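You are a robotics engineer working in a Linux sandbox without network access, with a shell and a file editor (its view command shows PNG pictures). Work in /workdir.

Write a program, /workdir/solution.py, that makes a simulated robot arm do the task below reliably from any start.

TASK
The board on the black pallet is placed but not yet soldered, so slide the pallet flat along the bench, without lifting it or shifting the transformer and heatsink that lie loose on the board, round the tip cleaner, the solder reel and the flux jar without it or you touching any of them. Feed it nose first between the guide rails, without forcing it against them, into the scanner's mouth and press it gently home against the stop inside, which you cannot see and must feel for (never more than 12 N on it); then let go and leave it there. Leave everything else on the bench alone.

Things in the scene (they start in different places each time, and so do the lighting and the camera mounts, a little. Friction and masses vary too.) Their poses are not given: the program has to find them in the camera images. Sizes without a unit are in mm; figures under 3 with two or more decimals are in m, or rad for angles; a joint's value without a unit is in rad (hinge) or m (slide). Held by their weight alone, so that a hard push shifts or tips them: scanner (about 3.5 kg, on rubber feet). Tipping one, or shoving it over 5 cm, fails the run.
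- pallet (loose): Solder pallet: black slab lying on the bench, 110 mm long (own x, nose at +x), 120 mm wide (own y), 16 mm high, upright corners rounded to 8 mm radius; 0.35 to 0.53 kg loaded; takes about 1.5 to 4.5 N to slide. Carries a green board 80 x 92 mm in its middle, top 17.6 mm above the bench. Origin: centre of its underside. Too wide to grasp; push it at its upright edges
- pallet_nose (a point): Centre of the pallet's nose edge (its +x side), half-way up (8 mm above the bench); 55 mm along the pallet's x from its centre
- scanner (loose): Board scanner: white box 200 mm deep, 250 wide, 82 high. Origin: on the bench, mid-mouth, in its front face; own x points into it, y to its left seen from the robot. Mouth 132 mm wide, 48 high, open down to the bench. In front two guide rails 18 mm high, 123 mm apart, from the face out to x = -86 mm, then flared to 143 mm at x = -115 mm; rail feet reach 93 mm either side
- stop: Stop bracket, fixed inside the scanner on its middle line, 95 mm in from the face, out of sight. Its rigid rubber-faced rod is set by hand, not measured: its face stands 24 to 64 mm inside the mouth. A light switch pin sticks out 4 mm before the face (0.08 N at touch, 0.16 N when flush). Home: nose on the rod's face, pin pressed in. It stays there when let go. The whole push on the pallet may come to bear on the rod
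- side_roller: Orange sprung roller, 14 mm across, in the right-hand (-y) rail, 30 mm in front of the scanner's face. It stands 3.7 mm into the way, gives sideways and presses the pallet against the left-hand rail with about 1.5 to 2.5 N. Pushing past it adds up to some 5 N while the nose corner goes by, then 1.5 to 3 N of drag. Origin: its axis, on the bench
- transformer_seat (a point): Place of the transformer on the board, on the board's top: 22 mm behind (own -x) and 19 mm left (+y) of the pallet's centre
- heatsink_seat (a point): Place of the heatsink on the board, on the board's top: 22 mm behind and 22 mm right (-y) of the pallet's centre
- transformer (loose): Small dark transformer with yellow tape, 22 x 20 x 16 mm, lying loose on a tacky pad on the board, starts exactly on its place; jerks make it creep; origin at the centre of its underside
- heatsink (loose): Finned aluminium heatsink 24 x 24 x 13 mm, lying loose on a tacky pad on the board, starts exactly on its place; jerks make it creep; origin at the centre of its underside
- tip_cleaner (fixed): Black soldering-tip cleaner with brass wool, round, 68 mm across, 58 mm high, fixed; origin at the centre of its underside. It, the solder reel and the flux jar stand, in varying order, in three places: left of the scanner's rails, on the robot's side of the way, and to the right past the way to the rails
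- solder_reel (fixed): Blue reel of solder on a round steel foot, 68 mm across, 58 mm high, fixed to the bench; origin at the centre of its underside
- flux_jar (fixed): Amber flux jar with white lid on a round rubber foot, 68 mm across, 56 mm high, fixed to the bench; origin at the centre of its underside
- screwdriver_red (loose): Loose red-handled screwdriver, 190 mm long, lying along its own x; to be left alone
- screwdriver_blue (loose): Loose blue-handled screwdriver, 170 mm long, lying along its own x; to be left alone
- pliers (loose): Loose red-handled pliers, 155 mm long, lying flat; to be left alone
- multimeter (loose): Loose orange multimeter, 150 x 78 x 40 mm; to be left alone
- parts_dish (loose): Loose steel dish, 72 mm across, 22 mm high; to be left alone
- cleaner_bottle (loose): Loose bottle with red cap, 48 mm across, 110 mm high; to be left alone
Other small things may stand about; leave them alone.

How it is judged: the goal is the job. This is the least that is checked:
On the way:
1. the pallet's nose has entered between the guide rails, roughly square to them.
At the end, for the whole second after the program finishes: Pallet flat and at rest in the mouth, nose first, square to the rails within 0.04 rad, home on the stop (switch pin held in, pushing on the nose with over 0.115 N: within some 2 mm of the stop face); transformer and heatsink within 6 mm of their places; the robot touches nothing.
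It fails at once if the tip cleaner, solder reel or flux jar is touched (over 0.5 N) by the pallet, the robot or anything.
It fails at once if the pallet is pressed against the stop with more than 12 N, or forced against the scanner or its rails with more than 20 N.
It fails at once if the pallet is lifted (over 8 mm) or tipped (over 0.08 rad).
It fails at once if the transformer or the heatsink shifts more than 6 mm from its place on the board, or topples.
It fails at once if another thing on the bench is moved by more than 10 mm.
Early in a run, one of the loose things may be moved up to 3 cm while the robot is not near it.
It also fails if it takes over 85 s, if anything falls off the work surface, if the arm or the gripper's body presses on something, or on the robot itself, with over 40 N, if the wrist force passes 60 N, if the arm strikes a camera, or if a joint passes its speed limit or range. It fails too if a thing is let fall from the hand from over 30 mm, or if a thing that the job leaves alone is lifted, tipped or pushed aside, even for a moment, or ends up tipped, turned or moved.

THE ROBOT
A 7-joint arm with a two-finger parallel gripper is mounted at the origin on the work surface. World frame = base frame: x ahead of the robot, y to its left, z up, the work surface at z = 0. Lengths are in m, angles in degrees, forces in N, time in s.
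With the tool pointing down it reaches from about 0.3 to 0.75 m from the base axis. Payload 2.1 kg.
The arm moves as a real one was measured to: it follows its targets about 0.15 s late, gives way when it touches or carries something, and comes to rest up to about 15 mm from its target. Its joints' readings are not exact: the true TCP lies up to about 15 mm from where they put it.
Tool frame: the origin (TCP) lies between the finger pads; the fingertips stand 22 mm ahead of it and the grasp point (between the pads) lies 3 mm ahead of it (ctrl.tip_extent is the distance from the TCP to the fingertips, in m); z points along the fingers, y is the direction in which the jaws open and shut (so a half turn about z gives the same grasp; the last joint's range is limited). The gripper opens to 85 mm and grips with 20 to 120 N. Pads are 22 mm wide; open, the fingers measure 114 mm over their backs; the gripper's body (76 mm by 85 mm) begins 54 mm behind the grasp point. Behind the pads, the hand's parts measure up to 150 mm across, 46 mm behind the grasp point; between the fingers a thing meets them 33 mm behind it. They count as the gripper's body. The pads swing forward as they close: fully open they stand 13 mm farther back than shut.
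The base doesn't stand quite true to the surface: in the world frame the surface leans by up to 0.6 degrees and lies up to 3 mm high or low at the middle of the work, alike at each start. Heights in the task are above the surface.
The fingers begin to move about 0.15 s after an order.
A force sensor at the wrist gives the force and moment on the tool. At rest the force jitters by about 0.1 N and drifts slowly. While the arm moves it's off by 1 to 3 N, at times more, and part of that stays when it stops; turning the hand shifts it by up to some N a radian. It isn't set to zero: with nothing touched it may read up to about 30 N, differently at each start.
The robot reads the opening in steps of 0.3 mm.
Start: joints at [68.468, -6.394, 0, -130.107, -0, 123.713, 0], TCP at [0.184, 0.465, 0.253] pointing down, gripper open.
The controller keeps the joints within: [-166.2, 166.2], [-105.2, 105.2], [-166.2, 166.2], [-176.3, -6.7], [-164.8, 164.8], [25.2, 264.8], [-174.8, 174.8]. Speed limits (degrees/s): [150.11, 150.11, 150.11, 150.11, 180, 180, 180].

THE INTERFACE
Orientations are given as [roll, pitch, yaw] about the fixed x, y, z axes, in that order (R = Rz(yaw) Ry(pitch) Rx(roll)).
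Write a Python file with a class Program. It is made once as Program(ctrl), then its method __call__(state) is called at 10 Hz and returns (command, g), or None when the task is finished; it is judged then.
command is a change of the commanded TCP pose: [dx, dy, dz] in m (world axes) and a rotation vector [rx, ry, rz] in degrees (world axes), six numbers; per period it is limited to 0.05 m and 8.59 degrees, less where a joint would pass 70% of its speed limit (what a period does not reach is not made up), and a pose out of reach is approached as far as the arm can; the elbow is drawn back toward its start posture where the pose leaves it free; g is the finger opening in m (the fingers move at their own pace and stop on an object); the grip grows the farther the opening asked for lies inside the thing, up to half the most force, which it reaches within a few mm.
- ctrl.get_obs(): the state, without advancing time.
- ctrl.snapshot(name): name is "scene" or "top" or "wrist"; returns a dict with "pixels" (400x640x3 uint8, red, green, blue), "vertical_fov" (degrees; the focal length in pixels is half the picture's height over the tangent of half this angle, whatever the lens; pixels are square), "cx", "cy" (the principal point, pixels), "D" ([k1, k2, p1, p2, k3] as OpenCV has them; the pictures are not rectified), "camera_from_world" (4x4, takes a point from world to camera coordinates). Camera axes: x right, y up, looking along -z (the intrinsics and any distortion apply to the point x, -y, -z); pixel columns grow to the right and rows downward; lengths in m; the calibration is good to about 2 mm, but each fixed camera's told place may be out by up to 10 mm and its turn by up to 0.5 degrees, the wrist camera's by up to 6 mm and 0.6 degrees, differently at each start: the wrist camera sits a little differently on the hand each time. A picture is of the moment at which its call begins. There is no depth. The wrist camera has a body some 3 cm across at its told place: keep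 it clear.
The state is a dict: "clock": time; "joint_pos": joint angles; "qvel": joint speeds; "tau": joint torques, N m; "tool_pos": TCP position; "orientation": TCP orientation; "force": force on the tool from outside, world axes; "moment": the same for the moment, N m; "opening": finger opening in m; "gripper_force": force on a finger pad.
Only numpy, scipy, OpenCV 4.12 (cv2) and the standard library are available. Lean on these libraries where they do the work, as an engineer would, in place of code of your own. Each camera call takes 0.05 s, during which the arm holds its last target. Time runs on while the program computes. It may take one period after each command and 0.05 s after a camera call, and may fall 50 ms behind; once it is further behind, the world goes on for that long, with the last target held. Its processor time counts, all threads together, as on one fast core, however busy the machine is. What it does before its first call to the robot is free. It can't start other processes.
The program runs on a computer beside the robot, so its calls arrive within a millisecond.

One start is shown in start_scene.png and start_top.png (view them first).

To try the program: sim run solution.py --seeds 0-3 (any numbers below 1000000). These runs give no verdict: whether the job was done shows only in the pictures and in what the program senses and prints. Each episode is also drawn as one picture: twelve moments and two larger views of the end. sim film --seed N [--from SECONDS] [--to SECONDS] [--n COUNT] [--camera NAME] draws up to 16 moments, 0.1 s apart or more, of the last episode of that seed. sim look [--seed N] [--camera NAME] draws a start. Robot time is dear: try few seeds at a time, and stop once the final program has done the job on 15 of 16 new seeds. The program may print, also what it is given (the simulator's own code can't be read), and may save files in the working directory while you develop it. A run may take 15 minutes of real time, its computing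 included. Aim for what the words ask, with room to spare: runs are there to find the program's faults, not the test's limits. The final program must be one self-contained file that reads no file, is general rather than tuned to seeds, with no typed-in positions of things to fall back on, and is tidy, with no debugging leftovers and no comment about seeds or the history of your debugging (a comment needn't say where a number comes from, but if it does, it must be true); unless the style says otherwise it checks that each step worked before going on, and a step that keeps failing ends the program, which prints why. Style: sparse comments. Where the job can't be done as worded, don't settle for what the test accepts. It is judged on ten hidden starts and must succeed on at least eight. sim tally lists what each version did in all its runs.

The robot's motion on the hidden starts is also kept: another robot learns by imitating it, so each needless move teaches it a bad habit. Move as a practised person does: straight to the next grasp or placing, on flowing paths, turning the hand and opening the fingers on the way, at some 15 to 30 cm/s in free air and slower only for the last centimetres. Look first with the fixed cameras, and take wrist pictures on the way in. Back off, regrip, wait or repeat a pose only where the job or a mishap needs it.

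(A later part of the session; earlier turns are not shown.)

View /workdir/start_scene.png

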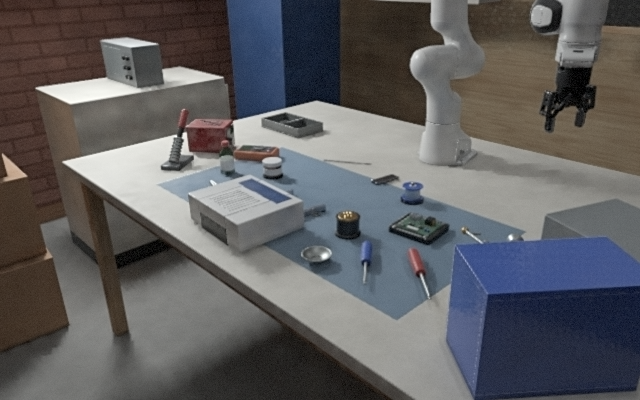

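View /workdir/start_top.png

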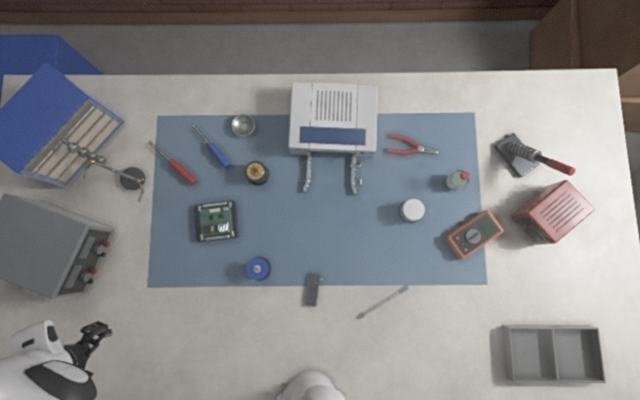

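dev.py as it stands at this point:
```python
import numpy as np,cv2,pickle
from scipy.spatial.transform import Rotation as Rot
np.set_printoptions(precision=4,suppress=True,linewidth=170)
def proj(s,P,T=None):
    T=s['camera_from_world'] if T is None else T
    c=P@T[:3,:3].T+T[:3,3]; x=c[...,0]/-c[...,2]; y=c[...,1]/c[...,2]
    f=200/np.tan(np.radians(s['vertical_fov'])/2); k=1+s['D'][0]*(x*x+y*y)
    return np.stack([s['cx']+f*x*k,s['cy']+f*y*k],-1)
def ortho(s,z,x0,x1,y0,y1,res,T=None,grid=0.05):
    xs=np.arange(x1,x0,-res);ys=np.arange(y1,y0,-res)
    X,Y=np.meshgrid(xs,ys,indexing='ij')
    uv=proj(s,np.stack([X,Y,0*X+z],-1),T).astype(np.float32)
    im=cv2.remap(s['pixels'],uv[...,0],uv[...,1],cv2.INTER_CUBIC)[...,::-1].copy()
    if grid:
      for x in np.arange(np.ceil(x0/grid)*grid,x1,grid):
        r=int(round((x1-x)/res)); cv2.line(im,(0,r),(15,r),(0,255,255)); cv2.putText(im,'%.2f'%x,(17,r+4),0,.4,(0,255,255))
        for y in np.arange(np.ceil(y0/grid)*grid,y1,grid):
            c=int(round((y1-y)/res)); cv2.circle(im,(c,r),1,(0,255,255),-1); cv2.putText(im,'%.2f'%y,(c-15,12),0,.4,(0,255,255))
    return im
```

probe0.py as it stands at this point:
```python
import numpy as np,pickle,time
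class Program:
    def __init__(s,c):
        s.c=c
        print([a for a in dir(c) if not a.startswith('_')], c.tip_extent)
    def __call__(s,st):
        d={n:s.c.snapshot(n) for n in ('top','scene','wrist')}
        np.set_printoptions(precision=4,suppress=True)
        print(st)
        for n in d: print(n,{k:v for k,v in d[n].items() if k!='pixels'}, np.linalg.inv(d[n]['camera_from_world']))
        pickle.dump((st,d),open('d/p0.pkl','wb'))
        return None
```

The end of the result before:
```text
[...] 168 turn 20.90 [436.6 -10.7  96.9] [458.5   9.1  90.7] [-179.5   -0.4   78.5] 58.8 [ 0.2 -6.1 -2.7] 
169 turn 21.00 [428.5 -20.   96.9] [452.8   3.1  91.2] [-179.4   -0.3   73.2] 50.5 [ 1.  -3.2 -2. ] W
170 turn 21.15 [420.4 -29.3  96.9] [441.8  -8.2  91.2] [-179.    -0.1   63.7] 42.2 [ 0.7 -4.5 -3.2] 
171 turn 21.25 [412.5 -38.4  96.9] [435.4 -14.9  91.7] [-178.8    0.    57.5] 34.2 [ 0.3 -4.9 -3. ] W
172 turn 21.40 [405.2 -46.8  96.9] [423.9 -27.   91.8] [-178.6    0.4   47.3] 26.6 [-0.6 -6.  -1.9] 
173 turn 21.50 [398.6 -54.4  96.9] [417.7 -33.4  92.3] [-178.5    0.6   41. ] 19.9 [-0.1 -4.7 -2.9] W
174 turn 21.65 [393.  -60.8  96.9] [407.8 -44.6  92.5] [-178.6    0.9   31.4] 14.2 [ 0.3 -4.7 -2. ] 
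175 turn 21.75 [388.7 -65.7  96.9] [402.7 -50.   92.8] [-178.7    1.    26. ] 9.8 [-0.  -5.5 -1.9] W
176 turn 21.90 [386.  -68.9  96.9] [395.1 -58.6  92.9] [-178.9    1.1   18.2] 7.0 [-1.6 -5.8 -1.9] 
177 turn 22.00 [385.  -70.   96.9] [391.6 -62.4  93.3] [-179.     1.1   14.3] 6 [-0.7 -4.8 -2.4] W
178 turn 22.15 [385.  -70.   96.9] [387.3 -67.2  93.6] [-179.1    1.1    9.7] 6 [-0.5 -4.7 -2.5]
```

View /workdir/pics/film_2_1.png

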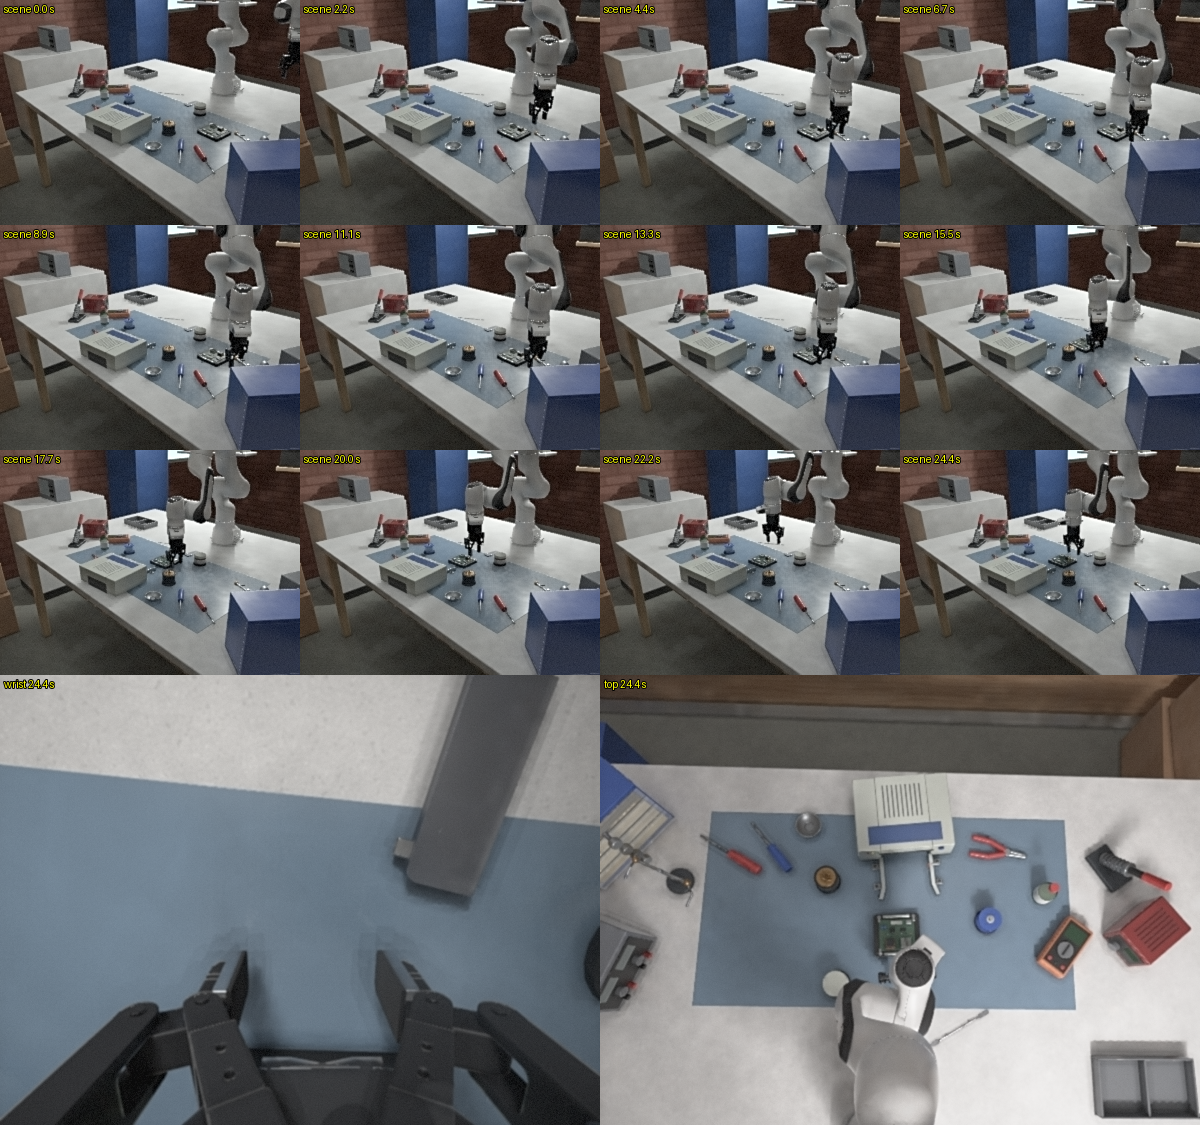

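```bash
cd /workdir; rm d/p1.pkl; python3 -c "
from dev import *
L=pickle.load(open('d/p1b.pkl','rb'))
I=[L[i]['wrist']['pixels'][...,::-1] for i in (12,18,29,104,140,153,161,169)]
cv2.imwrite('m.png',np.vstack([np.hstack(I[i:i+2]) for i in (0,2,4,6)]))
cv2.imwrite('m2.png',cv2.resize(np.clip(L[153]['wrist']['pixels'][...,::-1]*1.5,0,255).astype('u1'),None,fx=2.4,fy=2.4,interpolation=cv2.INTER_CUBIC))
for i in (0,12,18,104,153,169):
    s=L[i]['st'];T=np.eye(4);T[:3,:3]=Rot.from_euler('xyz',s['orientation'],degrees=True).as_matrix();T[:3,3]=s['tool_pos']
    print(np.linalg.inv(L[i]['wrist']['camera_from_world']@T)[:3].ravel(),s['opening'])
"
```

View /workdir/m.png

View /workdir/m2.png

```text
[-0.0001 -0.9613 -0.2754 -0.0695 -1.      0.0002 -0.0002  0.0084  0.0002  0.2754 -0.9613 -0.1214] 0.085428
[-0.0001 -0.9613 -0.2754 -0.0695 -1.      0.0002 -0.0002  0.0084  0.0002  0.2754 -0.9613 -0.1214] 0.060003
[-0.0001 -0.9613 -0.2754 -0.0695 -1.      0.0002 -0.0001  0.0084  0.0002  0.2754 -0.9613 -0.1214] 0.060003
[-0.0001 -0.9613 -0.2754 -0.0695 -1.      0.0002 -0.0001  0.0084  0.0002  0.2754 -0.9613 -0.1214] 0.060003
[-0.0001 -0.9613 -0.2754 -0.0695 -1.      0.0002 -0.0002  0.0084  0.0002  0.2754 -0.9613 -0.1214] 0.060003
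[-0.0001 -0.9613 -0.2754 -0.0695 -1.      0.0002 -0.0002  0.0084  0.0002  0.2754 -0.9613 -0.1214] 0.060003
```

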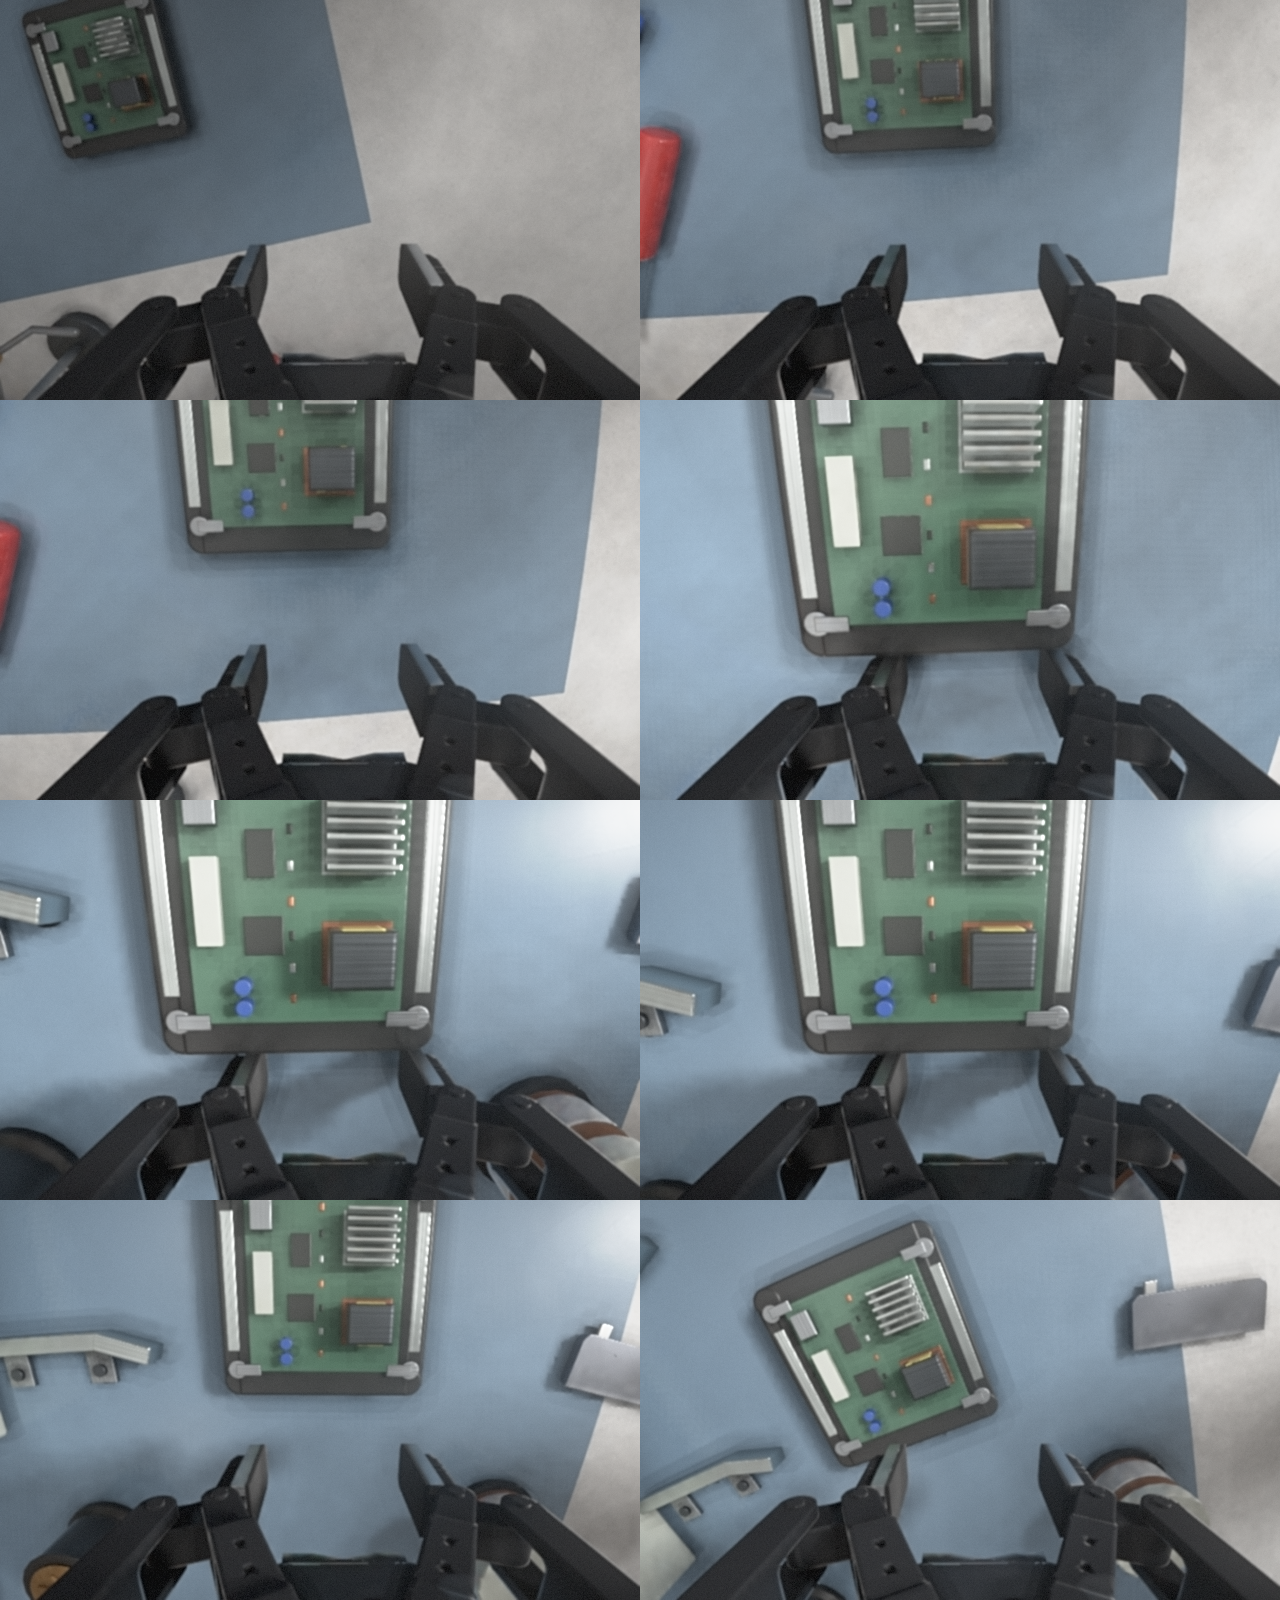

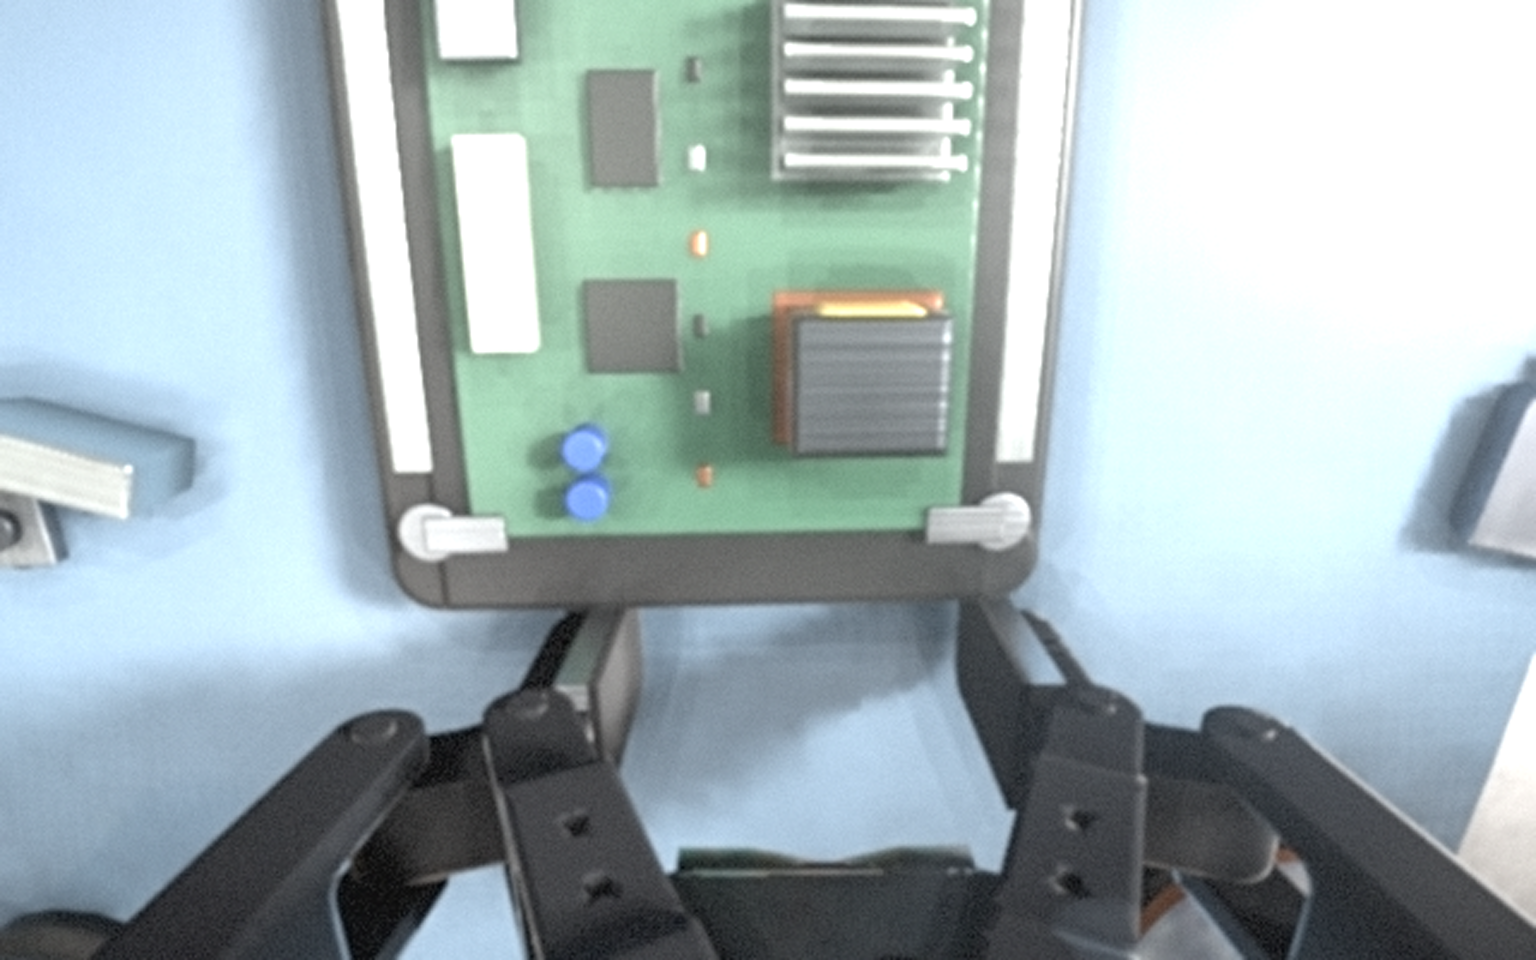

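```bash
cd /workdir; cat > probe0.py <<'E'
import numpy as np,pickle,zlib
class Program:
    def __init__(s,c): s.c=c
    def __call__(s,st):
        d={n:s.c.snapshot(n) for n in ('top','wrist')}
        n='d/s_%08x.pkl'%zlib.crc32(d['top']['pixels'].tobytes()); print(n)
        pickle.dump((st,d),open(n,'wb'))
E
sim run probe0.py --seeds 2-13 | awk '/^seed .*: /{s=$2} /d\/s_/{sub(":","",s); system("mv "$1" d/start"s".pkl")}'; cp d/p0.pkl d/start1.pkl; ls d; python3 -c "
from dev import *
I=[]
for i in range(2,14):
    st,d=pickle.load(open(f'd/start{i}.pkl','rb'))
    I.append(ortho(d['top'],0.03,0.22,0.85,-0.4,0.5,0.0017,grid=.1))
    T=np.eye(4);T[:3,:3]=Rot.from_euler('xyz',st['orientation'],degrees=True).as_matrix();T[:3,3]=st['tool_pos']
    w=d['wrist'];print(i,np.linalg.inv(d['top']['camera_from_world'])[:3,3],np.linalg.inv(w['camera_from_world']@T)[:3,3],Rot.from_matrix((w['camera_from_world']@T)[:3,:3]).inv().as_euler('xyz',degrees=True),w['vertical_fov'],w['cx'],w['cy'])
cv2.imwrite('m.png',np.vstack([np.hstack(I[i:i+3]) for i in (0,3,6,9)]))"
```

View /workdir/m.png

```text
p0.pkl
p1b.pkl
start1.pkl
start10.pkl
start11.pkl
start12.pkl
start13.pkl
start2.pkl
start3.pkl
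start4.pkl
start5.pkl
start6.pkl
start7.pkl
start8.pkl
start9.pkl
2 [ 0.3392 -0.05    1.1617] [-0.0695  0.0084 -0.1214] [164.017   -0.0107 -90.0059] 61.9907973994726 320.41515033984217 191.41893943970803
3 [ 0.3673 -0.0534  1.194 ] [-0.0695  0.0084 -0.1214] [164.0168  -0.0111 -90.0065] 61.9907973994726 320.41515033984217 191.41893943970803
4 [ 0.3552 -0.0493  1.1782] [-0.0695  0.0084 -0.1214] [164.0169  -0.0109 -90.0059] 61.9907973994726 320.41515033984217 191.41893943970803
5 [ 0.3435 -0.0418  1.187 ] [-0.0695  0.0084 -0.1214] [164.0165  -0.0109 -90.0059] 61.9907973994726 320.41515033984217 191.41893943970803
6 [ 0.3338 -0.0358  1.1565] [-0.0695  0.0084 -0.1214] [164.0171  -0.0107 -90.0063] 61.9907973994726 320.41515033984217 191.41893943970803
7 [ 0.3217 -0.0424  1.1654] [-0.0695  0.0084 -0.1214] [164.0163  -0.0109 -90.0064] 61.9907973994726 320.41515033984217 191.41893943970803
8 [ 0.3395 -0.0293  1.1938] [-0.0695  0.0084 -0.1214] [164.0173  -0.011  -90.0068] 61.9907973994726 320.41515033984217 191.41893943970803
9 [ 0.3571 -0.0444  1.1751] [-0.0695  0.0084 -0.1214] [164.0175  -0.0106 -90.0057] 61.9907973994726 320.41515033984217 191.41893943970803
10 [ 0.3364 -0.0509  1.1776] [-0.0695  0.0084 -0.1214] [164.0166  -0.0109 -90.0062] 61.9907973994726 320.41515033984217 191.41893943970803
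11 [ 0.3488 -0.0404  1.192 ] [-0.0695  0.0084 -0.1214] [164.0166  -0.011  -90.0063] 61.9907973994726 320.41515033984217 191.41893943970803
12 [ 0.3461 -0.0272  1.1621] [-0.0695  0.0084 -0.1214] [164.0167  -0.011  -90.0066] 61.9907973994726 320.41515033984217 191.41893943970803
13 [ 0.3637 -0.0296  1.1886] [-0.0695  0.0084 -0.1214] [164.0169  -0.0109 -90.0061] 61.9907973994726 320.41515033984217 191.41893943970803
```

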